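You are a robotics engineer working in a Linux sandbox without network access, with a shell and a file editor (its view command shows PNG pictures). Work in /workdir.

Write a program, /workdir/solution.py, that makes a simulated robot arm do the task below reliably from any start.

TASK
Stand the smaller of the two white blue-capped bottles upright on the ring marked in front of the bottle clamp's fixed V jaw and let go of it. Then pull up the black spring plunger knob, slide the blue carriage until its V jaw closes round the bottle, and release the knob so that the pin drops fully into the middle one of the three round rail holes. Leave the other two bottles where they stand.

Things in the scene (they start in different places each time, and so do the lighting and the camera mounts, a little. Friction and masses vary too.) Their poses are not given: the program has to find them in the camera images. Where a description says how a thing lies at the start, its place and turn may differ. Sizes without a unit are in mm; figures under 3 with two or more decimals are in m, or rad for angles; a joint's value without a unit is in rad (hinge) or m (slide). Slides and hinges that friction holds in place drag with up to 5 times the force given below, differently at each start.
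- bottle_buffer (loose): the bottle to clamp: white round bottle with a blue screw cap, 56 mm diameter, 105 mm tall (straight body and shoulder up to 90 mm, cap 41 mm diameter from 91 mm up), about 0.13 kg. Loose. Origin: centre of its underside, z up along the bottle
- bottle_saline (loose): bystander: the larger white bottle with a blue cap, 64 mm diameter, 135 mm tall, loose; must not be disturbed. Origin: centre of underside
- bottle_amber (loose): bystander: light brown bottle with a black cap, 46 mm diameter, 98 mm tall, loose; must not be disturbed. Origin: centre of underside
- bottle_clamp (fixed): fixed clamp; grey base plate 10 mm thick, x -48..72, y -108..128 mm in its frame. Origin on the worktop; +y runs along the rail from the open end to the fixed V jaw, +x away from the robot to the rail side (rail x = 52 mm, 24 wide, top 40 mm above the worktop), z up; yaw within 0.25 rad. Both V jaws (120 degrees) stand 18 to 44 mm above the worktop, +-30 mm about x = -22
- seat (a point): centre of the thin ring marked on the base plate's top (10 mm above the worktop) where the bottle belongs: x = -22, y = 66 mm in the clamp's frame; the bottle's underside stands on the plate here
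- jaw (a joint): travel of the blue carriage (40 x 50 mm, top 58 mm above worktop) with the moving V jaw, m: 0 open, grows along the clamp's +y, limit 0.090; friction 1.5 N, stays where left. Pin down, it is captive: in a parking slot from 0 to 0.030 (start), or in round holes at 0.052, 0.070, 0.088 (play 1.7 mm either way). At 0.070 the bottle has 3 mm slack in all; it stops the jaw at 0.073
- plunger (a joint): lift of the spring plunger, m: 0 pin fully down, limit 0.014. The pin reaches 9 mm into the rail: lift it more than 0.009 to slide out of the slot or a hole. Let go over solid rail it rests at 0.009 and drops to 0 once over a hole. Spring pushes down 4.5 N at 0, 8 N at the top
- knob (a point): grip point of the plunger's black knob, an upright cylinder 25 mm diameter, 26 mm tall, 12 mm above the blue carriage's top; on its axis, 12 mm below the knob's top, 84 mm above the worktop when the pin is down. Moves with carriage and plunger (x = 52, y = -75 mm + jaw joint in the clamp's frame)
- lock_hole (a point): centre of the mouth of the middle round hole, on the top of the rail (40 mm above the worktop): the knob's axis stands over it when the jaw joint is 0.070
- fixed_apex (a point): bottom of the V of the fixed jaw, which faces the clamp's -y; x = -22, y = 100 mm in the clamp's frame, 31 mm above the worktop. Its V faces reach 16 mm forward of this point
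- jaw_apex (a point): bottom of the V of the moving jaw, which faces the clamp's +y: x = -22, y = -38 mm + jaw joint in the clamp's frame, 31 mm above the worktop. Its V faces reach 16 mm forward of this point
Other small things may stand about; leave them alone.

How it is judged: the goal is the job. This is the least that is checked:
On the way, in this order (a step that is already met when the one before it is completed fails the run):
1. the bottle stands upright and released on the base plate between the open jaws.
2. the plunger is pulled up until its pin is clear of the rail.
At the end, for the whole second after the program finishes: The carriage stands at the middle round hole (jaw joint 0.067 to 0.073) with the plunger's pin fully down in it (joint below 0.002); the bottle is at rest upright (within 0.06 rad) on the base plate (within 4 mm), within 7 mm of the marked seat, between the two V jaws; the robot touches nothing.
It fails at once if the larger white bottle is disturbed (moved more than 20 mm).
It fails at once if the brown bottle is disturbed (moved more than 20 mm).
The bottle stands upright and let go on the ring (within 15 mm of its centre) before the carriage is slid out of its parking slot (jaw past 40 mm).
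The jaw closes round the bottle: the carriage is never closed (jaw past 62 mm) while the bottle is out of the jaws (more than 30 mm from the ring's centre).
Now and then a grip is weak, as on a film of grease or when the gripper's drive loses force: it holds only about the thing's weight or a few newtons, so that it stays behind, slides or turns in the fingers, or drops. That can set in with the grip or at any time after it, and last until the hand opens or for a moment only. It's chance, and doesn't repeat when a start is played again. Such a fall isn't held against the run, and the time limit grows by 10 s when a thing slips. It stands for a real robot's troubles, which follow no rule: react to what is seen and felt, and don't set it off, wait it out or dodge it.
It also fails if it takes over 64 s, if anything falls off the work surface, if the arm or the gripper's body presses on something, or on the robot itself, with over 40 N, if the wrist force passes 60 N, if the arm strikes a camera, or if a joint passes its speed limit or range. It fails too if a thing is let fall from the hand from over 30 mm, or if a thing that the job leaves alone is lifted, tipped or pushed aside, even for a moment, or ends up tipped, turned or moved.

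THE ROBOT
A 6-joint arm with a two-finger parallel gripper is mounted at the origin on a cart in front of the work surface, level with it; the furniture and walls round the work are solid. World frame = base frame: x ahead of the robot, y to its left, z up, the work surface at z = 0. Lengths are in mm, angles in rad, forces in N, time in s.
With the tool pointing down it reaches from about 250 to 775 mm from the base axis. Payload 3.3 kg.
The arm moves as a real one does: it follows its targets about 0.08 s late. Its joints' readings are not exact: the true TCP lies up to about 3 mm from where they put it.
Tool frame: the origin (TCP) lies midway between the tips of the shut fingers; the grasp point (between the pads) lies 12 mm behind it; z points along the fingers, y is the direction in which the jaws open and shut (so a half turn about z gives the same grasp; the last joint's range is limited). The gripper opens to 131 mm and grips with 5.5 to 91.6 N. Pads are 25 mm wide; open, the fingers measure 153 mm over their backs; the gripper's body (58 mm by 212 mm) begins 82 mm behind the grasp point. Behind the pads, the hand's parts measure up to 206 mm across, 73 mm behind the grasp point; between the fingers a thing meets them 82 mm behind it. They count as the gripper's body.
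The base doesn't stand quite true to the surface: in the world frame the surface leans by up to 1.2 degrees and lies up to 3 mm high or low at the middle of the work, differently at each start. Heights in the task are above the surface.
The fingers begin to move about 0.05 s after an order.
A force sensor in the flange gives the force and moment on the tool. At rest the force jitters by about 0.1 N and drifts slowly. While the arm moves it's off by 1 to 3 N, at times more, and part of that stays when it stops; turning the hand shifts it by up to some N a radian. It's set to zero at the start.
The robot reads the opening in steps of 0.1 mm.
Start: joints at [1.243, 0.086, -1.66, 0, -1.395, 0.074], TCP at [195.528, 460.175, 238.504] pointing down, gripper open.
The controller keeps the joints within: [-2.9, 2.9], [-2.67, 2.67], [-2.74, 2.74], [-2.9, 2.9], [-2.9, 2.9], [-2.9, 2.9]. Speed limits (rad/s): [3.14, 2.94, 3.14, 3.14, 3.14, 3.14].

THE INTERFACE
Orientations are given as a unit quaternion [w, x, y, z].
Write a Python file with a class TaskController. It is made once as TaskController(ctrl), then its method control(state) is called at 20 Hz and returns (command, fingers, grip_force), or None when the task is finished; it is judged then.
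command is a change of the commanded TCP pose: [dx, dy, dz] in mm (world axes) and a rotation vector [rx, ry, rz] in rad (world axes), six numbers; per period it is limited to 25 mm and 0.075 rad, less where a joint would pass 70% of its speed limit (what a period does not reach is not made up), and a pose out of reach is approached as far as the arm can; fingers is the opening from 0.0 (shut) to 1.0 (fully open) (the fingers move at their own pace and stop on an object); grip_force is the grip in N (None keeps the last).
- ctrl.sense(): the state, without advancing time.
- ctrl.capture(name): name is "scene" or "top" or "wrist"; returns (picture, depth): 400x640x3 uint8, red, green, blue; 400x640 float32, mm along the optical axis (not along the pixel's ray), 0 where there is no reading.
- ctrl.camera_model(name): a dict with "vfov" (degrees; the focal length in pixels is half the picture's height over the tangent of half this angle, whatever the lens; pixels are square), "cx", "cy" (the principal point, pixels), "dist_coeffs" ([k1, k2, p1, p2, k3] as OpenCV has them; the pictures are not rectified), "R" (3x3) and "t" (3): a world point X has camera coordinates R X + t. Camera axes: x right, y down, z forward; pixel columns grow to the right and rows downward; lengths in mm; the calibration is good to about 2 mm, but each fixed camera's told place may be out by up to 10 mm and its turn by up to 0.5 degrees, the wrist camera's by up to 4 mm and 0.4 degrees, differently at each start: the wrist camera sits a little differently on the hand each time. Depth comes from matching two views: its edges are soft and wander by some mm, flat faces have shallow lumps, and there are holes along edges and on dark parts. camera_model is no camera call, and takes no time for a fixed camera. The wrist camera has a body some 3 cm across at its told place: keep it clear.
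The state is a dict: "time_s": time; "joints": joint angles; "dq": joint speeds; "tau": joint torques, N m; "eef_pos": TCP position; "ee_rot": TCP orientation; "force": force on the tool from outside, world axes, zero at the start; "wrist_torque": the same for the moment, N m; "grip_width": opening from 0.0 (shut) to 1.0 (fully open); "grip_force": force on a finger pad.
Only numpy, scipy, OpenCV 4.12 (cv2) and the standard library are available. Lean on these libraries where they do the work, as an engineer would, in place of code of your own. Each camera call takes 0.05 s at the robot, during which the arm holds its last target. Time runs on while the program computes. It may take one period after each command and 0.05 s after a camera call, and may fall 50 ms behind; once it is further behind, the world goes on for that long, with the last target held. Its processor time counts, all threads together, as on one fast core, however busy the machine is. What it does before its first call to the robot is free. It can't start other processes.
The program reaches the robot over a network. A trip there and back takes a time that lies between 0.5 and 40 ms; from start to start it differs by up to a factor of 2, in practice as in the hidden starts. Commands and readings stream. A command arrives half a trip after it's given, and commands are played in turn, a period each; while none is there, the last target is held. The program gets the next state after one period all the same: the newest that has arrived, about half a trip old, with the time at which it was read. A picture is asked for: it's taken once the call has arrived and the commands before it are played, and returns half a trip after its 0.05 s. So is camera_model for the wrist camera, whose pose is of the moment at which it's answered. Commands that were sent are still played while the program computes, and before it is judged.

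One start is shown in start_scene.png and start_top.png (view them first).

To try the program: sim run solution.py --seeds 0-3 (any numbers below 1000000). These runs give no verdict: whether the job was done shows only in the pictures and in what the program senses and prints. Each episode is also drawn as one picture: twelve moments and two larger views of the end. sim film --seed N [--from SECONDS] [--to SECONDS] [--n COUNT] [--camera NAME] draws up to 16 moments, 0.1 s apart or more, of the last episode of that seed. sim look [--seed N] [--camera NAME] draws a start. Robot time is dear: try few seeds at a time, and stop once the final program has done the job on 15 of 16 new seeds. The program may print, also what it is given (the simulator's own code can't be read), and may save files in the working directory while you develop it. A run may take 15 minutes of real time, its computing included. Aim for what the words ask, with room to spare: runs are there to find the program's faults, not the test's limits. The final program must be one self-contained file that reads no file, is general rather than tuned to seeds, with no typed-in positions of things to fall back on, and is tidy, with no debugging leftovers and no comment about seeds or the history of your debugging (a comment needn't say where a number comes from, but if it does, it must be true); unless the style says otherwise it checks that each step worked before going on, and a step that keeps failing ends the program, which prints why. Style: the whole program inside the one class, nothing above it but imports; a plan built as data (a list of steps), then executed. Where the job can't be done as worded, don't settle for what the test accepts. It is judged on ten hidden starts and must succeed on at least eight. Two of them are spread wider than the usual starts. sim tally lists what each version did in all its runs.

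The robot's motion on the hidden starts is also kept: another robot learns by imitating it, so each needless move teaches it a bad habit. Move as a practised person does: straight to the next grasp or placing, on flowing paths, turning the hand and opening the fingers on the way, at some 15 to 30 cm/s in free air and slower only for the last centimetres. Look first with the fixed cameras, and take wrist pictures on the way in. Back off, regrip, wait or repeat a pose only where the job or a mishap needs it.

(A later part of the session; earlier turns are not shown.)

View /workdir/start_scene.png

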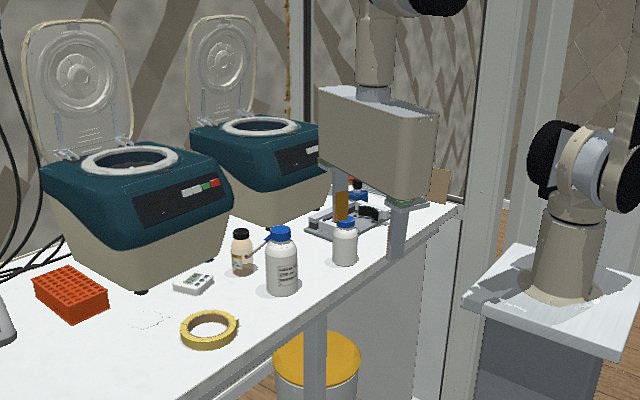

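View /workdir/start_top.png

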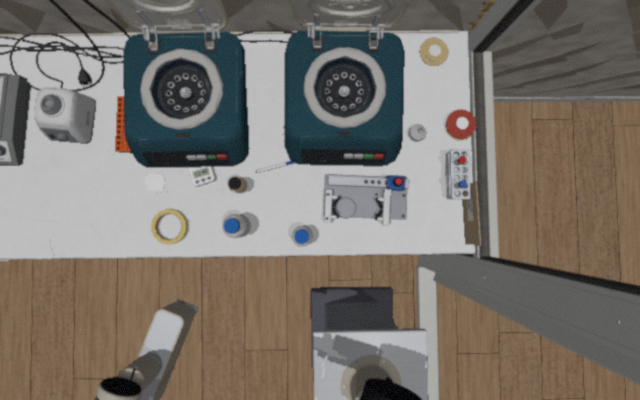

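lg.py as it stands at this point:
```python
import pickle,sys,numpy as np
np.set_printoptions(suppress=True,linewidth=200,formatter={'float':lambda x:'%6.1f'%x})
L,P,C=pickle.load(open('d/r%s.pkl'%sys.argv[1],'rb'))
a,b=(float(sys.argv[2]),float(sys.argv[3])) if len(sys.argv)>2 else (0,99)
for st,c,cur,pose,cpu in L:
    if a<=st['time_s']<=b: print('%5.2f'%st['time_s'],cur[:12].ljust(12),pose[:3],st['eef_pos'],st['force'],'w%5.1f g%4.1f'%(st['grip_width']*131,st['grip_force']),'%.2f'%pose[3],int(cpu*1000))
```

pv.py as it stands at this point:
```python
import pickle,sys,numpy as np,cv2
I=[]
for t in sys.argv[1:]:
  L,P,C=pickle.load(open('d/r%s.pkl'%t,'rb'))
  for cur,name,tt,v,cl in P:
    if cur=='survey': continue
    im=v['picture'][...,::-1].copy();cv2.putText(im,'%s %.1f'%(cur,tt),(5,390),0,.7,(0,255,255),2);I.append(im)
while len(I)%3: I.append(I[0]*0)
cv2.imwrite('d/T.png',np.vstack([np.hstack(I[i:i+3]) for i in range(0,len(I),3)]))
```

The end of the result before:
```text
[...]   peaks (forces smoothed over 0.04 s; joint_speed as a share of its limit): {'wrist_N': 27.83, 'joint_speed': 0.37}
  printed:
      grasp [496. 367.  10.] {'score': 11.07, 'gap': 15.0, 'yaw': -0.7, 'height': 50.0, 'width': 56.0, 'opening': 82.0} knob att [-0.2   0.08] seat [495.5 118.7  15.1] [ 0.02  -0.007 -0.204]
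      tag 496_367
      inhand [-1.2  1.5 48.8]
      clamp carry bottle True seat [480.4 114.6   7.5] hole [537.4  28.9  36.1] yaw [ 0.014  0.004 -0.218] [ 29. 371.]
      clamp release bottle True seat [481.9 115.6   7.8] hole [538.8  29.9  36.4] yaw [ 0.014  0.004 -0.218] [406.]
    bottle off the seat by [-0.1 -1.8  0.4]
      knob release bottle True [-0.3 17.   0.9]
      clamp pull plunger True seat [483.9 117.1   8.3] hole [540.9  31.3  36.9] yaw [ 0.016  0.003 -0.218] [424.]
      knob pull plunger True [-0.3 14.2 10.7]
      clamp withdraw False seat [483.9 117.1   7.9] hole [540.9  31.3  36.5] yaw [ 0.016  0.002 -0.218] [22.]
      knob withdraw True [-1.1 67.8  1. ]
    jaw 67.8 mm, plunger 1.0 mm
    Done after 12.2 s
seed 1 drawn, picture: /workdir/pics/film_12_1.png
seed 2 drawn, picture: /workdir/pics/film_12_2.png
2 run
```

```bash
cd /workdir; python3 lg.py 496_367; python3 pv.py 445_406 496_367
```

View /workdir/d/T.png

```text
 0.00 survey       [ 195.4  460.0  238.1] [ 195.4  460.0  238.1] [   0.0    0.0    0.0] w131.0 g 0.0 1.17 215
 0.35 grasp bottle [ 196.3  459.7  238.0] [ 195.4  460.0  238.1] [   0.1   -0.2    0.0] w131.0 g 0.0 1.16 1
 0.40 grasp bottle [ 197.8  459.2  237.9] [ 195.7  460.7  238.2] [  -0.2    0.2   -0.0] w131.0 g 0.0 1.15 0
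 0.45 grasp bottle [ 200.8  458.2  237.7] [ 196.0  461.7  238.4] [   0.4    0.6   -0.5] w129.4 g 0.0 1.14 0
 0.50 grasp bottle [ 205.0  456.9  237.5] [ 195.9  460.8  238.7] [  -1.0   -0.5   -0.2] w121.5 g 0.0 1.11 0
 0.55 grasp bottle [ 210.4  455.1  237.2] [ 196.8  459.7  239.1] [  -1.1   -0.1    0.7] w111.2 g 0.0 1.08 0
 0.60 grasp bottle [ 217.0  453.0  236.7] [ 199.5  458.9  239.1] [  -1.5    0.6   -0.6] w100.0 g 0.0 1.03 0
 0.65 grasp bottle [ 224.7  450.5  236.3] [ 203.8  457.4  239.1] [  -1.7    1.2    0.1] w 89.3 g 0.0 0.99 0
 0.70 grasp bottle [ 233.2  447.7  235.7] [ 209.2  455.1  239.0] [   0.2    0.7    0.8] w 84.6 g 0.0 0.93 0
 0.75 grasp bottle [ 241.7  445.0  235.2] [ 215.7  452.3  238.4] [  -0.5   -0.6   -0.4] w 82.9 g 0.0 0.88 0
 0.80 grasp bottle [ 250.1  442.2  234.7] [ 223.3  449.4  237.6] [  -1.3   -0.3    1.6] w 82.3 g 0.0 0.83 0
 0.85 grasp bottle [ 258.6  439.5  234.2] [ 231.8  446.5  237.0] [  -0.3   -0.3    0.1] w 82.2 g 0.0 0.77 0
 0.90 grasp bottle [ 267.1  436.8  233.7] [ 240.5  443.7  236.4] [   0.3   -1.4    0.5] w 82.0 g 0.0 0.72 0
 0.95 grasp bottle [ 275.5  434.0  233.1] [ 249.2  440.9  235.9] [  -0.6   -0.2    0.5] w 82.0 g 0.0 0.67 0
 1.00 grasp bottle [ 284.0  431.3  232.6] [ 257.8  438.1  235.4] [  -0.5    0.3    1.1] w 82.0 g 0.0 0.61 0
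 1.05 grasp bottle [ 292.5  428.5  232.1] [ 266.4  435.3  235.0] [  -0.3   -1.0    0.3] w 82.0 g 0.0 0.56 0
 1.10 grasp bottle [ 300.9  425.8  231.6] [ 275.0  432.6  234.4] [  -0.3   -0.8    0.4] w 82.0 g 0.0 0.51 0
 1.15 grasp bottle [ 309.4  423.0  231.1] [ 283.6  429.8  234.0] [  -1.0   -1.4    1.6] w 82.0 g 0.0 0.45 0
 1.20 grasp bottle [ 317.9  420.3  230.5] [ 292.1  427.0  233.5] [  -1.9   -0.7   -0.2] w 82.0 g 0.0 0.40 0
 1.25 grasp bottle [ 326.3  417.6  230.0] [ 300.6  424.2  233.0] [  -0.9   -1.1   -0.8] w 82.0 g 0.0 0.35 0
 1.30 grasp bottle [ 334.8  414.8  229.5] [ 309.1  421.4  232.5] [  -0.6   -2.2   -0.5] w 82.0 g 0.0 0.30 0
 1.35 grasp bottle [ 343.3  412.1  229.0] [ 317.7  418.7  232.0] [  -2.1   -1.0   -1.5] w 82.0 g 0.0 0.24 0
 1.40 grasp bottle [ 351.7  409.3  228.5] [ 326.2  415.9  231.5] [   0.1   -2.0   -1.7] w 82.0 g 0.0 0.19 0
 1.45 grasp bottle [ 360.2  406.6  227.9] [ 334.7  413.1  231.0] [  -0.8   -0.3   -1.6] w 82.0 g 0.0 0.14 0
 1.50 grasp bottle [ 368.6  403.8  227.4] [ 343.3  410.4  230.5] [  -0.2   -1.6   -1.1] w 82.0 g 0.0 0.08 0
 1.55 grasp bottle [ 377.1  401.1  226.9] [ 351.7  407.8  230.0] [  -0.7   -0.1   -1.0] w 82.0 g 0.0 0.03 0
 1.60 grasp bottle [ 385.6  398.4  226.4] [ 360.2  405.2  229.5] [  -0.9    0.5   -0.5] w 82.0 g 0.0 -0.02 0
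 1.65 grasp bottle [ 394.0  395.6  225.8] [ 368.8  402.6  229.0] [  -1.5   -0.5   -0.2] w 82.0 g 0.0 -0.08 0
 1.70 grasp bottle [ 402.5  392.9  225.3] [ 377.3  400.0  228.5] [  -1.0   -1.3   -0.8] w 82.0 g 0.0 -0.13 0
 1.75 grasp bottle [ 411.0  390.1  224.8] [ 386.0  397.5  228.0] [  -1.4   -1.8   -0.5] w 82.0 g 0.0 -0.18 0
 1.80 grasp bottle [ 419.4  387.4  224.3] [ 394.6  395.0  227.5] [  -1.7   -0.6   -0.4] w 82.0 g 0.0 -0.23 0
 1.85 grasp bottle [ 427.9  384.6  223.8] [ 403.3  392.5  227.0] [  -1.2   -0.4   -0.7] w 82.0 g 0.0 -0.29 0
 1.90 grasp bottle [ 436.4  381.9  222.9] [ 412.1  390.1  226.5] [  -2.2   -1.1    1.9] w 82.0 g 0.0 -0.34 0
 1.95 grasp bottle [ 444.8  379.2  221.4] [ 420.8  387.6  226.1] [  -3.2   -0.4   -0.1] w 82.0 g 0.0 -0.39 0
 2.00 grasp bottle [ 453.1  376.5  219.0] [ 429.2  384.9  225.5] [  -3.2    0.6   -0.4] w 82.0 g 0.0 -0.45 0
 2.05 grasp bottle [ 461.4  373.9  215.6] [ 437.7  382.2  224.7] [  -1.3   -1.5    0.5] w 82.0 g 0.0 -0.50 0
 2.10 grasp bottle [ 469.3  371.4  210.7] [ 446.2  379.5  223.3] [  -0.9   -0.2   -0.2] w 82.0 g 0.0 -0.55 0
 2.15 grasp bottle [ 476.8  369.1  204.2] [ 454.1  376.4  221.0] [  -1.9   -0.7    0.2] w 82.0 g 0.0 -0.59 0
 2.20 grasp bottle [ 483.5  367.2  195.7] [ 461.5  373.1  217.6] [  -2.4    0.3   -0.1] w 82.0 g 0.0 -0.64 0
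 2.25 grasp bottle [ 488.7  365.7  185.6] [ 469.3  370.5  212.8] [  -2.9   -1.5    1.3] w 82.0 g 0.0 -0.67 0
 2.30 grasp bottle [ 491.7  364.7  177.5] [ 477.0  368.5  206.3] [  -0.2   -0.6    1.3] w 82.0 g 0.0 -0.69 24
 2.42 grasp bottle [ 492.5  363.9  168.3] [ 489.2  365.1  188.1] [  -1.1   -0.1   -1.7] w 82.0 g 0.0 -0.70 0
 2.48 grasp bottle [ 491.0  363.4  157.6] [ 490.5  365.2  185.2] [  -3.2   -1.0    0.8] w 82.0 g 0.0 -0.71 0
 2.52 grasp bottle [ 487.4  363.1  145.4] [ 492.9  366.0  180.7] [  -1.6   -0.4    2.8] w 82.0 g 0.0 -0.71 0
 2.58 grasp bottle [ 484.6  363.0  132.4] [ 494.4  366.2  172.7] [  -0.5    0.0    3.3] w 82.0 g 0.0 -0.71 0
 2.62 grasp bottle [ 483.3  363.0  120.9] [ 493.5  365.4  161.8] [  -0.8   -0.5    1.5] w 82.0 g 0.0 -0.70 0
 2.67 grasp bottle [ 482.9  363.1  111.2] [ 491.0  363.7  149.1] [  -2.4   -0.3   -0.4] w 82.0 g 0.0 -0.70 0
 2.73 grasp bottle [ 482.9  363.3  103.3] [ 488.0  362.2  136.0] [  -1.1    0.5   -1.8] w 82.0 g 0.0 -0.70 0
 2.77 grasp bottle [ 482.9  363.4   96.0] [ 485.6  361.3  123.9] [  -2.4    0.6   -2.2] w 82.0 g 0.0 -0.70 0
 2.83 grasp bottle [ 483.0  363.5   88.7] [ 484.6  361.1  113.8] [  -4.0   -0.9   -2.2] w 82.0 g 0.0 -0.70 0
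 2.88 grasp bottle [ 483.1  363.7   81.4] [ 484.7  361.3  105.5] [  -2.6   -0.2   -0.9] w 82.0 g 0.0 -0.70 0
 2.92 grasp bottle [ 483.1  363.8   74.1] [ 485.2  361.8   98.2] [  -2.3    0.5   -0.3] w 82.0 g 0.0 -0.70 0
 2.98 grasp bottle [ 483.2  363.9   66.8] [ 485.7  362.4   91.1] [  -1.3   -1.0    0.7] w 82.0 g 0.0 -0.70 0
 3.02 grasp bottle [ 483.2  364.1   60.2] [ 485.7  363.1   83.6] [  -1.4   -0.9    0.1] w 82.0 g 0.0 -0.70 0
 3.08 grasp bottle [ 483.3  364.2   55.5] [ 485.4  363.5   75.9] [  -1.8   -0.4    0.1] w 82.0 g 0.0 -0.70 0
 3.12 grasp bottle [ 483.3  364.2   53.0] [ 484.9  363.7   68.1] [  -1.8   -0.5   -0.3] w 82.0 g 0.0 -0.70 0
 3.17 grasp bottle [ 483.3  364.2   51.7] [ 484.2  363.7   60.9] [  -1.5   -1.0   -0.5] w 82.0 g 0.0 -0.70 0
 3.23 grasp bottle [ 483.3  364.2   51.7] [ 483.5  363.5   55.4] [  -1.6   -1.2   -1.3] w 82.0 g 0.0 -0.70 0
 3.27 grasp bottle [ 483.3  364.2   51.7] [ 483.0  363.4   52.1] [  -2.0   -0.6   -1.6] w 82.0 g 0.0 -0.70 0
 3.33 grasp bottle [ 483.3  364.2   51.7] [ 483.0  363.6   51.0] [  -1.6   -0.9   -0.3] w 80.3 g 0.0 -0.70 0
 3.38 grasp bottle [ 483.3  364.2   51.7] [ 483.1  363.8   51.0] [  -1.5   -0.5    0.6] w 72.6 g 0.0 -0.70 0
 3.42 grasp bottle [ 483.3  364.2   51.7] [ 483.0  363.9   51.0] [  -1.4   -0.7    0.4] w 62.2 g 0.0 -0.70 0
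 3.48 grasp bottle [ 483.3  364.2   51.7] [ 483.1  364.0   51.0] [  -1.5   -0.6    2.4] w 54.7 g30.0 -0.70 0
 3.52 carry bottle [ 483.3  364.2   53.1] [ 483.1  364.0   51.0] [  -1.4   -0.8    2.0] w 54.7 g30.0 -0.70 4
 3.58 carry bottle [ 483.3  364.2   55.7] [ 483.1  364.0   51.0] [  -1.4   -0.8    2.3] w 54.7 g30.0 -0.70 0
 3.62 carry bottle [ 483.2  364.1   60.6] [ 483.0  364.0   51.0] [  -1.2   -1.0    2.1] w 54.7 g30.0 -0.70 0
 3.67 carry bottle [ 483.2  363.9   67.6] [ 483.1  364.1   51.3] [  -1.7   -1.1   -1.3] w 54.7 g30.0 -0.70 0
 3.73 carry bottle [ 483.1  363.8   76.5] [ 482.7  363.7   52.9] [  -1.7   -0.5   -2.3] w 54.7 g30.0 -0.70 0
 3.77 carry bottle [ 483.0  363.6   87.4] [ 481.3  362.6   57.0] [  -2.9    0.1   -3.1] w 54.7 g30.0 -0.70 0
 3.83 carry bottle [ 482.9  363.3  100.3] [ 480.7  362.2   64.1] [  -2.3   -0.4   -3.0] w 54.7 g30.0 -0.70 0
 3.88 carry bottle [ 482.8  363.1  114.2] [ 480.9  362.4   74.0] [  -2.3    0.2   -1.6] w 54.7 g30.0 -0.70 0
 3.92 carry bottle [ 482.6  362.8  128.1] [ 481.3  362.8   85.9] [  -1.3    0.7   -1.6] w 54.7 g30.0 -0.70 0
 3.98 carry bottle [ 482.5  362.5  142.1] [ 481.4  362.9   99.2] [  -1.6    0.6   -2.2] w 54.7 g30.0 -0.70 0
 4.03 carry bottle [ 482.4  362.3  156.0] [ 481.5  363.0  113.5] [  -0.7   -0.8   -2.7] w 54.7 g30.0 -0.70 0
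 4.08 carry bottle [ 482.3  362.0  169.8] [ 481.5  363.1  128.1] [  -0.1   -1.1   -2.4] w 54.7 g30.0 -0.70 0
 4.12 carry bottle [ 482.2  361.5  182.1] [ 481.5  363.2  142.5] [  -3.0   -0.9   -1.1] w 54.7 g30.0 -0.70 0
 4.17 carry bottle [ 482.1  359.4  192.1] [ 481.4  363.1  156.7] [  -4.4    0.0   -1.0] w 54.7 g30.0 -0.70 0
 4.22 carry bottle [ 482.0  355.4  199.8] [ 481.4  363.1  170.4] [  -1.8   -0.0   -0.8] w 54.7 g30.0 -0.68 0
 4.28 carry bottle [ 481.9  349.4  205.7] [ 481.3  363.1  182.8] [  -1.0    0.4    0.5] w 54.7 g30.0 -0.66 0
 4.33 carry bottle [ 481.9  341.0  209.9] [ 481.1  362.0  193.1] [  -0.8    0.7   -0.2] w 54.7 g30.0 -0.63 0
 4.38 carry bottle [ 481.8  330.6  211.9] [ 481.0  358.8  200.9] [  -3.1    1.1   -0.0] w 54.7 g30.0 -0.59 0
 4.42 carry bottle [ 481.8  319.4  212.2] [ 481.4  353.4  207.4] [  -3.3    0.9   -0.4] w 54.7 g30.0 -0.55 0
 4.47 carry bottle [ 481.8  308.1  212.4] [ 482.4  345.9  212.4] [  -2.8    2.5    1.3] w 54.7 g30.0 -0.51 0
 4.53 carry bottle [ 481.8  296.9  212.5] [ 482.9  336.0  215.0] [  -2.9    1.1    1.0] w 54.7 g30.0 -0.47 0
 4.58 carry bottle [ 481.7  285.6  212.7] [ 482.3  324.0  215.6] [  -1.2    0.9   -0.5] w 54.7 g30.0 -0.43 0
 4.62 carry bottle [ 481.7  274.4  212.8] [ 481.2  311.5  215.3] [  -2.0   -1.7   -0.3] w 54.7 g30.0 -0.39 0
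 4.67 carry bottle [ 481.7  262.9  213.0] [ 480.2  299.4  215.0] [  -1.8   -0.7    0.0] w 54.7 g30.0 -0.35 0
 4.72 carry bottle [ 481.7  251.0  213.1] [ 480.1  287.9  215.0] [  -0.8   -0.7   -0.7] w 54.7 g30.0 -0.31 0
 4.78 carry bottle [ 481.6  238.6  213.3] [ 480.3  276.6  215.1] [   0.2   -0.3   -1.8] w 54.7 g30.0 -0.28 0
 4.83 carry bottle [ 481.6  225.7  213.5] [ 480.4  265.1  215.3] [  -1.0    1.1   -1.8] w 54.7 g30.0 -0.25 0
 4.88 carry bottle [ 481.6  212.5  213.7] [ 480.5  253.3  215.5] [  -0.3   -0.6   -0.8] w 54.7 g30.0 -0.23 0
 4.92 carry bottle [ 481.6  198.9  213.9] [ 480.6  240.9  215.7] [  -2.5   -0.8   -2.0] w 54.7 g30.0 -0.21 0
 4.97 carry bottle [ 481.5  185.1  214.1] [ 480.6  228.0  215.8] [  -2.2   -0.8   -3.2] w 54.7 g30.0 -0.21 0
 5.03 carry bottle [ 481.5  171.5  214.2] [ 480.6  214.8  216.0] [  -1.7   -0.7   -2.4] w 54.7 g30.0 -0.20 27
 5.15 carry bottle [ 481.3  157.8  214.4] [ 480.3  187.7  216.8] [  -2.2   -3.8   -1.5] w 54.7 g30.0 -0.20 0
 5.20 carry bottle [ 481.1  144.9  214.6] [ 480.9  183.2  217.0] [  -1.3    3.0   -2.2] w 54.7 g30.0 -0.20 0
 5.25 carry bottle [ 481.0  133.8  214.7] [ 481.5  174.2  216.7] [   0.1    2.6   -1.1] w 54.7 g30.0 -0.20 0
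 5.30 carry bottle [ 480.8  124.8  213.2] [ 481.4  161.4  216.3] [  -1.4    0.2   -2.7] w 54.7 g30.0 -0.20 0
 5.35 carry bottle [ 480.7  118.3  209.7] [ 481.0  148.3  216.3] [  -1.4   -1.0   -2.1] w 54.7 g30.0 -0.20 0
 5.40 carry bottle [ 480.6  113.9  204.0] [ 480.6  136.7  216.2] [  -2.0   -0.4   -0.7] w 54.7 g30.0 -0.20 0
 5.45 carry bottle [ 480.6  111.5  195.9] [ 480.9  127.5  215.2] [  -1.8   -2.6   -0.3] w 54.7 g30.0 -0.20 0
 5.50 carry bottle [ 480.6  111.1  187.8] [ 481.5  120.8  212.2] [  -2.7   -1.9    0.3] w 54.7 g30.0 -0.20 0
 5.55 carry bottle [ 480.7  111.1  180.5] [ 482.1  116.2  206.8] [  -1.7   -1.7    0.6] w 54.7 g30.0 -0.20 0
 5.60 carry bottle [ 480.7  111.1  173.1] [ 482.1  113.5  199.8] [  -1.3   -0.7    0.4] w 54.7 g30.0 -0.20 0
 5.65 carry bottle [ 480.7  111.2  165.8] [ 481.6  112.6  191.8] [  -1.6   -0.8   -1.7] w 54.7 g30.0 -0.20 0
 5.70 carry bottle [ 480.7  111.2  158.5] [ 481.2  112.6  183.8] [  -0.8   -0.9   -1.0] w 54.7 g30.0 -0.20 0
 5.75 carry bottle [ 480.7  111.2  151.2] [ 481.1  112.7  176.2] [  -0.9   -1.2   -1.3] w 54.7 g30.0 -0.20 0
 5.80 carry bottle [ 480.7  111.3  143.9] [ 481.3  112.7  168.8] [  -0.9   -0.8   -1.4] w 54.7 g30.0 -0.20 0
 5.85 carry bottle [ 480.8  111.3  136.6] [ 481.5  112.8  161.5] [  -1.7   -1.5   -0.9] w 54.7 g30.0 -0.20 0
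 5.90 carry bottle [ 480.8  111.3  129.3] [ 481.6  112.8  154.2] [  -1.0   -1.5   -0.8] w 54.7 g30.0 -0.20 0
 5.95 carry bottle [ 480.8  111.4  121.9] [ 481.7  112.7  146.9] [  -1.7   -0.8   -1.7] w 54.7 g30.0 -0.20 1
 6.00 carry bottle [ 480.8  111.4  114.6] [ 481.7  112.8  139.6] [  -1.4   -1.2   -1.3] w 54.7 g30.0 -0.20 0
 6.05 carry bottle [ 480.8  111.4  107.3] [ 481.8  112.8  132.2] [  -2.6   -0.3    0.2] w 54.7 g30.0 -0.20 0
 6.10 carry bottle [ 480.8  111.4  100.0] [ 481.8  112.9  124.9] [  -1.8   -0.5   -1.4] w 54.7 g30.0 -0.20 0
 6.15 carry bottle [ 480.9  111.5   92.7] [ 481.9  112.9  117.6] [  -1.5    0.3   -1.2] w 54.7 g30.0 -0.20 0
 6.20 set bottle d [ 480.9  111.7   85.4] [ 482.0  112.9  110.3] [  -0.6   -0.2   -1.5] w 54.7 g30.0 -0.20 0
 6.25 set bottle d [ 481.0  112.2   78.2] [ 482.1  112.9  103.0] [  -1.5   -1.7   -0.8] w 54.7 g30.0 -0.20 0
 6.30 set bottle d [ 481.1  112.8   72.7] [ 482.1  113.0   95.7] [  -0.3   -1.1   -1.3] w 54.7 g30.0 -0.20 0
 6.35 set bottle d [ 481.2  113.3   68.2] [ 482.3  113.0   88.4] [  -1.5    1.0   -1.1] w 54.7 g30.0 -0.20 0
 6.40 set bottle d [ 481.2  113.7   63.7] [ 482.3  113.0   81.4] [  -1.9   -1.1   -1.8] w 54.7 g30.0 -0.20 0
 6.45 set bottle d [ 481.3  114.0   60.3] [ 482.1  112.9   75.1] [  -0.8   -0.7   -1.0] w 54.7 g30.0 -0.20 0
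 6.50 set bottle d [ 481.3  114.1   58.7] [ 482.1  113.0   69.8] [  -1.4   -1.5   -1.4] w 54.7 g30.0 -0.20 0
 6.55 set bottle d [ 481.3  114.1   57.5] [ 482.1  113.3   65.2] [  -0.4   -0.7   -1.9] w 54.7 g30.0 -0.20 0
 6.60 set bottle d [ 481.3  114.2   56.2] [ 481.9  113.5   61.6] [  -1.7   -1.5   -2.2] w 54.7 g30.0 -0.20 0
 6.65 set bottle d [ 481.3  114.3   55.0] [ 481.5  113.6   59.2] [  -1.6   -1.0   -2.3] w 54.7 g30.0 -0.20 0
 6.70 set bottle d [ 481.3  114.3   53.7] [ 481.6  113.8   57.9] [  -0.9   -0.7   -1.8] w 54.7 g30.0 -0.20 0
 6.75 release bott [ 481.3  114.3   53.7] [ 482.0  114.0   57.2] [  -0.7   -3.4   13.8] w 54.7 g30.0 -0.20 0
 6.80 release bott [ 481.3  114.3   53.7] [ 482.2  114.1   57.1] [  -5.5   -5.6   31.7] w 54.7 g30.1 -0.20 0
 6.85 release bott [ 481.3  114.3   53.7] [ 482.3  114.3   56.6] [  -2.9   -1.1   -3.2] w 56.4 g 0.0 -0.20 0
 6.90 release bott [ 481.3  114.3   53.7] [ 482.8  114.5   56.0] [  -0.8   -0.7    0.4] w 64.2 g 0.0 -0.20 0
 6.95 release bott [ 481.3  114.3   55.0] [ 482.4  114.5   55.3] [  -1.0   -0.6    0.3] w 72.1 g 0.0 -0.20 0
 7.00 release bott [ 481.3  114.3   57.3] [ 482.1  114.5   54.9] [  -1.1   -0.7    0.1] w 75.1 g 0.0 -0.20 0
 7.05 release bott [ 481.2  114.2   61.7] [ 482.1  114.6   54.8] [  -1.1   -1.0    0.6] w 76.1 g 0.0 -0.20 0
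 7.10 release bott [ 481.2  114.1   67.9] [ 482.0  114.6   54.8] [  -1.3   -0.8    0.3] w 76.5 g 0.0 -0.20 0
 7.15 release bott [ 481.1  113.9   75.9] [ 480.9  114.3   55.3] [   0.4   -0.4   -0.3] w 76.6 g 0.0 -0.20 0
 7.20 release bott [ 481.0  113.8   85.7] [ 478.3  113.5   57.8] [  -1.7   -1.1   -2.0] w 76.8 g 0.0 -0.20 0
 7.25 release bott [ 480.9  113.5   97.2] [ 476.9  113.2   63.4] [  -2.5   -1.4   -1.5] w 76.8 g 0.0 -0.20 0
 7.30 release bott [ 480.8  113.3  110.2] [ 477.1  113.3   72.1] [  -0.8   -1.0   -0.6] w 76.8 g 0.0 -0.20 0
 7.35 release bott [ 480.7  113.0  123.2] [ 477.7  113.5   82.7] [  -2.5   -0.2   -1.4] w 76.8 g 0.0 -0.20 0
 7.40 release bott [ 480.6  112.8  134.7] [ 478.1  113.7   94.7] [  -1.7   -0.7   -1.2] w 76.8 g 0.0 -0.20 0
 7.45 grasp knob   [ 480.9  111.7  140.6] [ 478.3  113.9  107.9] [  -1.1   -1.5   -0.4] w 76.8 g 0.0 -0.20 23
 7.58 grasp knob   [ 482.0  108.2  144.7] [ 481.2  114.9  134.9] [   0.2   -0.8    3.8] w 76.8 g 0.0 -0.20 0
 7.62 grasp knob   [ 484.2  101.9  147.3] [ 481.5  115.0  137.8] [  -0.4   -0.5    0.1] w 75.0 g 0.0 -0.20 0
 7.67 grasp knob   [ 487.2   93.3  148.1] [ 480.0  113.6  139.8] [  -1.5    0.1   -0.6] w 67.3 g 0.0 -0.20 0
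 7.72 grasp knob   [ 490.8   82.8  147.3] [ 480.2  110.2  142.4] [  -2.6    0.4   -1.4] w 57.0 g 0.0 -0.20 0
 7.78 grasp knob   [ 495.1   70.5  145.8] [ 482.7  104.1  145.0] [  -1.9    2.4   -0.4] w 50.5 g 0.0 -0.20 0
 7.83 grasp knob   [ 499.6   57.5  144.3] [ 485.5   94.8  146.6] [  -2.4   -0.6    2.0] w 48.2 g 0.0 -0.20 0
 7.88 grasp knob   [ 504.1   44.6  142.7] [ 489.0   83.8  147.0] [  -2.9   -0.7    0.2] w 47.4 g 0.0 -0.20 0
 7.92 grasp knob   [ 508.7   31.6  141.2] [ 494.5   71.8  147.2] [  -2.5   -0.5    0.7] w 47.2 g 0.0 -0.20 0
 7.97 grasp knob   [ 513.2   18.7  139.6] [ 500.0   58.9  147.3] [  -2.2   -0.6    1.0] w 47.1 g 0.0 -0.20 0
 8.03 grasp knob   [ 517.6    5.9  138.0] [ 505.0   45.7  146.6] [  -1.8   -0.5    1.2] w 47.1 g 0.0 -0.20 0
 8.07 grasp knob   [ 521.4   -5.0  135.1] [ 509.3   32.4  145.1] [  -2.1   -0.1    1.9] w 47.1 g 0.0 -0.20 0
 8.12 grasp knob   [ 524.3  -13.4  130.6] [ 513.0   19.3  142.9] [  -0.7   -0.4    2.0] w 47.1 g 0.0 -0.20 0
 8.18 grasp knob   [ 526.2  -18.9  124.9] [ 516.4    6.8  140.1] [  -1.5   -1.9    0.7] w 47.1 g 0.0 -0.20 0
 8.22 grasp knob   [ 527.2  -21.8  117.8] [ 519.8   -4.2  136.8] [  -2.1   -2.6    0.7] w 47.1 g 0.0 -0.20 0
 8.28 grasp knob   [ 527.3  -22.4  109.9] [ 523.5  -12.7  133.0] [  -2.3   -2.3    0.4] w 47.1 g 0.0 -0.20 0
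 8.32 grasp knob   [ 527.3  -22.4  102.5] [ 527.2  -18.3  128.5] [  -0.8   -2.0    1.1] w 47.1 g 0.0 -0.20 0
 8.38 grasp knob   [ 527.3  -22.5   95.1] [ 529.4  -21.3  122.2] [  -1.0   -1.8    0.7] w 47.1 g 0.0 -0.20 0
 8.43 grasp knob   [ 527.3  -22.5   89.1] [ 529.8  -22.2  114.5] [  -0.0   -2.2    0.5] w 47.1 g 0.0 -0.20 0
 8.47 grasp knob   [ 527.3  -22.4   84.2] [ 529.2  -22.2  106.4] [   0.0   -2.0    0.8] w 47.1 g 0.0 -0.20 0
 8.53 grasp knob   [ 527.3  -22.3   79.2] [ 528.6  -22.2   98.8] [  -0.6   -1.3   -0.3] w 47.1 g 0.0 -0.20 0
 8.57 grasp knob   [ 527.4  -22.2   74.6] [ 528.2  -22.2   92.0] [  -1.0   -1.4   -1.5] w 47.1 g 0.0 -0.20 0
 8.62 grasp knob   [ 527.4  -22.2   71.8] [ 528.0  -22.2   86.1] [  -1.4   -1.1   -0.7] w 47.1 g 0.0 -0.20 0
 8.68 grasp knob   [ 527.4  -22.2   70.6] [ 528.0  -22.2   80.9] [  -0.9   -0.1    0.2] w 47.1 g 0.0 -0.20 0
 8.72 grasp knob   [ 527.4  -22.2   70.6] [ 527.9  -22.3   76.2] [   0.2   -1.0   -1.8] w 47.1 g 0.0 -0.20 0
 8.78 grasp knob   [ 527.4  -22.2   70.6] [ 527.5  -22.3   72.8] [  -1.3   -1.2   -1.0] w 47.1 g 0.0 -0.20 0
 8.82 grasp knob   [ 527.4  -22.2   70.6] [ 527.1  -22.4   71.0] [  -1.3   -1.2   -0.7] w 45.3 g 0.0 -0.20 0
 8.88 grasp knob   [ 527.4  -22.2   70.6] [ 527.1  -22.5   70.8] [  -1.0   -0.9    0.2] w 37.5 g 0.0 -0.20 0
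 8.93 grasp knob   [ 527.4  -22.2   70.6] [ 527.3  -22.3   70.8] [  -1.3    9.6    0.5] w 27.3 g 3.2 -0.20 0
 8.97 grasp knob   [ 527.4  -22.2   70.6] [ 527.3  -22.5   70.8] [  -4.1   -0.3    1.2] w 24.3 g30.0 -0.20 0
 9.03 pull plunger [ 527.4  -22.2   71.7] [ 527.3  -22.5   70.8] [  -4.2   -0.2    1.0] w 24.3 g30.0 -0.20 0
 9.07 pull plunger [ 527.4  -22.2   73.8] [ 527.3  -22.5   70.8] [  -4.2   -0.2    1.2] w 24.3 g30.0 -0.20 0
 9.12 pull plunger [ 527.4  -22.3   76.6] [ 527.3  -22.5   70.8] [  -3.9   -0.3    0.9] w 24.3 g30.0 -0.20 0
 9.18 pull plunger [ 527.3  -22.3   79.4] [ 527.3  -22.4   70.8] [  -3.6   -0.2   -1.6] w 24.3 g30.0 -0.20 0
 9.22 pull plunger [ 527.3  -22.4   81.5] [ 527.1  -22.4   71.4] [   3.5   -0.3   -7.1] w 24.3 g30.0 -0.20 0
 9.28 pull plunger [ 527.3  -22.4   82.6] [ 527.0  -22.5   73.2] [   6.9   -0.9   -7.8] w 24.3 g30.0 -0.20 0
 9.32 pull plunger [ 527.3  -22.4   82.6] [ 527.0  -22.5   76.1] [   5.8   -0.5   -7.2] w 24.3 g30.0 -0.20 0
 9.38 pull plunger [ 527.3  -22.4   82.6] [ 527.0  -22.5   78.7] [   3.9   -0.8   -6.8] w 24.3 g30.0 -0.20 0
 9.43 slide carria [ 527.6  -21.2   82.6] [ 527.1  -22.5   80.2] [   3.3   -0.9   -7.2] w 24.3 g30.0 -0.20 18
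 9.55 slide carria [ 528.0  -19.3   82.6] [ 527.0  -22.5   80.6] [   4.2   -1.0   -8.1] w 24.3 g30.0 -0.20 0
 9.60 slide carria [ 528.5  -16.9   82.7] [ 527.0  -22.5   80.6] [   4.2   -3.7   -8.6] w 24.3 g30.0 -0.20 0
 9.65 slide carria [ 529.1  -14.5   82.7] [ 527.0  -22.3   80.8] [   3.5   -9.4   -8.3] w 24.3 g30.0 -0.20 0
 9.70 slide carria [ 529.6  -12.1   82.8] [ 527.2  -21.5   81.2] [   2.8   -9.8   -8.4] w 24.3 g30.0 -0.20 0
 9.75 slide carria [ 530.1   -9.6   82.8] [ 527.6  -19.6   81.6] [   2.3   -9.3   -8.7] w 24.3 g30.0 -0.20 0
 9.80 slide carria [ 530.7   -7.2   82.8] [ 528.2  -17.1   82.1] [   1.6   -9.1   -8.9] w 24.3 g30.0 -0.20 0
 9.85 slide carria [ 531.2   -4.8   82.9] [ 528.8  -14.5   82.6] [   1.1   -8.3   -9.0] w 24.3 g30.0 -0.20 0
 9.90 slide carria [ 531.7   -2.4   82.9] [ 529.3  -12.1   83.0] [   0.8   -8.7   -8.9] w 24.3 g30.0 -0.20 0
 9.95 slide carria [ 532.3    0.0   83.0] [ 529.8   -9.6   83.1] [   0.6   -8.5   -9.0] w 24.3 g30.0 -0.20 0
10.00 slide carria [ 532.8    2.4   83.0] [ 530.3   -7.2   83.2] [   0.1   -8.2   -7.6] w 24.3 g30.0 -0.20 0
10.05 slide carria [ 533.3    4.9   83.0] [ 530.8   -4.8   83.2] [   0.6   -8.2   -7.4] w 24.3 g30.0 -0.20 0
10.10 slide carria [ 533.9    7.3   83.1] [ 531.4   -2.4   83.2] [   0.7   -8.6   -8.7] w 24.3 g30.0 -0.20 0
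10.15 slide carria [ 534.4    9.7   83.1] [ 531.9    0.1   83.2] [   0.1   -8.4   -8.6] w 24.3 g30.0 -0.20 0
10.20 slide carria [ 534.9   12.1   83.2] [ 532.4    2.5   83.3] [  -0.1   -8.8   -8.1] w 24.3 g30.0 -0.20 0
10.25 slide carria [ 535.5   14.5   83.2] [ 532.9    4.9   83.3] [   0.1   -9.3   -8.2] w 24.3 g30.0 -0.20 0
10.30 slide carria [ 536.0   17.0   83.2] [ 533.4    7.3   83.3] [   0.7   -8.6   -8.6] w 24.3 g30.0 -0.20 0
10.35 slide carria [ 536.6   19.4   83.3] [ 533.9    9.7   83.3] [  -0.1   -8.3   -8.5] w 24.3 g30.0 -0.20 0
10.40 slide carria [ 537.1   21.8   83.3] [ 534.4   12.1   83.4] [  -0.5   -8.2   -8.3] w 24.3 g30.0 -0.20 0
10.45 slide carria [ 537.6   24.2   83.3] [ 534.9   14.5   83.4] [  -0.1   -8.1   -8.3] w 24.3 g30.0 -0.20 0
10.50 slide carria [ 538.2   26.6   83.4] [ 535.4   16.9   83.4] [  -0.5   -8.2   -8.0] w 24.3 g30.0 -0.20 0
10.55 slide carria [ 538.7   29.0   83.4] [ 535.9   19.3   83.4] [   0.0   -7.9   -8.4] w 24.3 g30.0 -0.20 0
10.60 slide carria [ 539.1   30.9   83.5] [ 536.5   21.7   83.4] [  -0.4   -8.1   -8.2] w 24.3 g30.0 -0.20 0
10.65 slide carria [ 539.4   32.1   83.5] [ 537.0   24.1   83.5] [   0.3   -7.8   -8.6] w 24.3 g30.0 -0.20 0
10.70 slide carria [ 539.4   32.1   83.5] [ 537.4   26.4   83.5] [   0.3   -6.8   -8.2] w 24.3 g30.0 -0.20 0
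10.75 slide carria [ 539.4   32.1   83.5] [ 537.8   28.3   83.5] [  -0.0   -7.4   -8.5] w 24.3 g30.0 -0.20 0
10.80 slide carria [ 539.4   32.1   83.5] [ 538.1   29.5   83.5] [  -0.5   -7.4   -7.8] w 24.3 g30.0 -0.20 0
10.85 seat pin     [ 539.4   32.1   82.8] [ 538.2   29.9   83.5] [  -0.2   -8.0   -8.2] w 24.3 g30.0 -0.20 0
10.90 seat pin     [ 539.4   32.1   81.8] [ 538.2   29.9   83.4] [  -0.2   -7.9   -8.2] w 24.3 g30.0 -0.20 0
10.95 seat pin     [ 539.4   32.2   80.4] [ 538.2   29.9   83.4] [  -0.2   -8.1   -7.8] w 24.3 g30.0 -0.20 0
11.00 seat pin     [ 539.4   32.2   78.9] [ 538.1   29.9   83.2] [   1.5   -7.6   -7.9] w 24.3 g30.0 -0.20 0
11.05 seat pin     [ 539.4   32.2   77.5] [ 538.0   29.9   82.6] [   3.9   -6.8   -7.3] w 24.3 g30.0 -0.20 0
11.10 seat pin     [ 539.4   32.3   76.1] [ 538.1   29.9   81.8] [   0.1   -7.0   -7.3] w 24.3 g30.0 -0.20 0
11.15 seat pin     [ 539.4   32.3   74.7] [ 538.2   29.9   80.7] [  -1.8   -6.9   -7.5] w 24.3 g30.0 -0.20 0
11.20 seat pin     [ 539.5   32.3   73.7] [ 538.3   29.9   79.6] [  -3.8   -6.5   -6.3] w 24.3 g30.0 -0.20 0
11.25 seat pin     [ 539.5   32.3   73.0] [ 538.3   30.0   78.3] [  -5.0   -6.6   -6.6] w 24.3 g30.0 -0.20 0
11.30 seat pin     [ 539.5   32.3   73.0] [ 538.3   30.0   76.9] [  -4.4   -6.3   -6.0] w 24.3 g30.0 -0.20 0
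11.35 seat pin     [ 539.5   32.3   73.0] [ 538.3   30.0   75.9] [  -4.2   -6.5   -6.3] w 24.3 g30.0 -0.20 0
11.40 seat pin     [ 539.5   32.3   73.0] [ 538.4   30.1   75.3] [  -2.1   -1.0   -0.8] w 26.0 g 0.0 -0.20 0
11.45 seat pin     [ 539.5   32.3   73.0] [ 539.4   30.5   75.3] [  -1.2   -1.0    0.6] w 33.7 g 0.0 -0.20 0
11.50 withdraw     [ 539.5   32.3   74.2] [ 539.8   30.9   75.4] [  -1.4   -1.2    0.2] w 42.0 g 0.0 -0.20 0
11.55 withdraw     [ 539.4   32.2   76.4] [ 539.9   31.3   75.4] [  -1.3   -0.8    0.5] w 45.3 g 0.0 -0.20 0
11.60 withdraw     [ 539.4   32.2   80.7] [ 539.9   31.5   75.4] [  -1.5   -0.8    0.1] w 46.4 g 0.0 -0.20 0
11.65 withdraw     [ 539.3   32.1   86.6] [ 539.9   31.6   75.3] [  -1.5   -1.0    0.2] w 46.8 g 0.0 -0.20 0
11.70 withdraw     [ 539.3   31.9   93.5] [ 539.3   31.6   75.5] [  -0.8   -0.7   -1.4] w 46.9 g 0.0 -0.20 0
11.75 withdraw     [ 539.2   31.8  100.5] [ 537.5   31.5   77.6] [  -1.0   -0.4   -1.5] w 46.9 g 0.0 -0.20 0
11.80 withdraw     [ 539.2   31.7  107.4] [ 536.6   31.6   82.8] [  -2.6   -0.7   -1.0] w 46.9 g 0.0 -0.20 0
11.85 withdraw     [ 539.1   31.5  114.3] [ 537.1   31.7   90.4] [  -0.9   -2.0   -0.2] w 47.1 g 0.0 -0.20 0
11.90 withdraw     [ 539.1   31.4  120.3] [ 538.3   31.9   99.1] [  -1.6   -1.0    0.7] w 47.1 g 0.0 -0.20 0
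11.95 withdraw     [ 539.0   31.4  124.5] [ 539.2   32.1  107.7] [  -0.7   -0.7    1.9] w 47.1 g 0.0 -0.20 0
12.00 withdraw     [ 539.0   31.3  126.7] [ 539.8   32.2  115.6] [  -1.2   -1.4    1.2] w 47.1 g 0.0 -0.20 0
12.05 withdraw     [ 539.0   31.3  128.0] [ 540.1   32.3  122.1] [  -1.2   -0.9    0.9] w 47.1 g 0.0 -0.20 0
12.10 withdraw     [ 539.0   31.3  128.0] [ 540.4   32.3  126.7] [  -1.4   -0.4    0.6] w 47.1 g 0.0 -0.20 16
```

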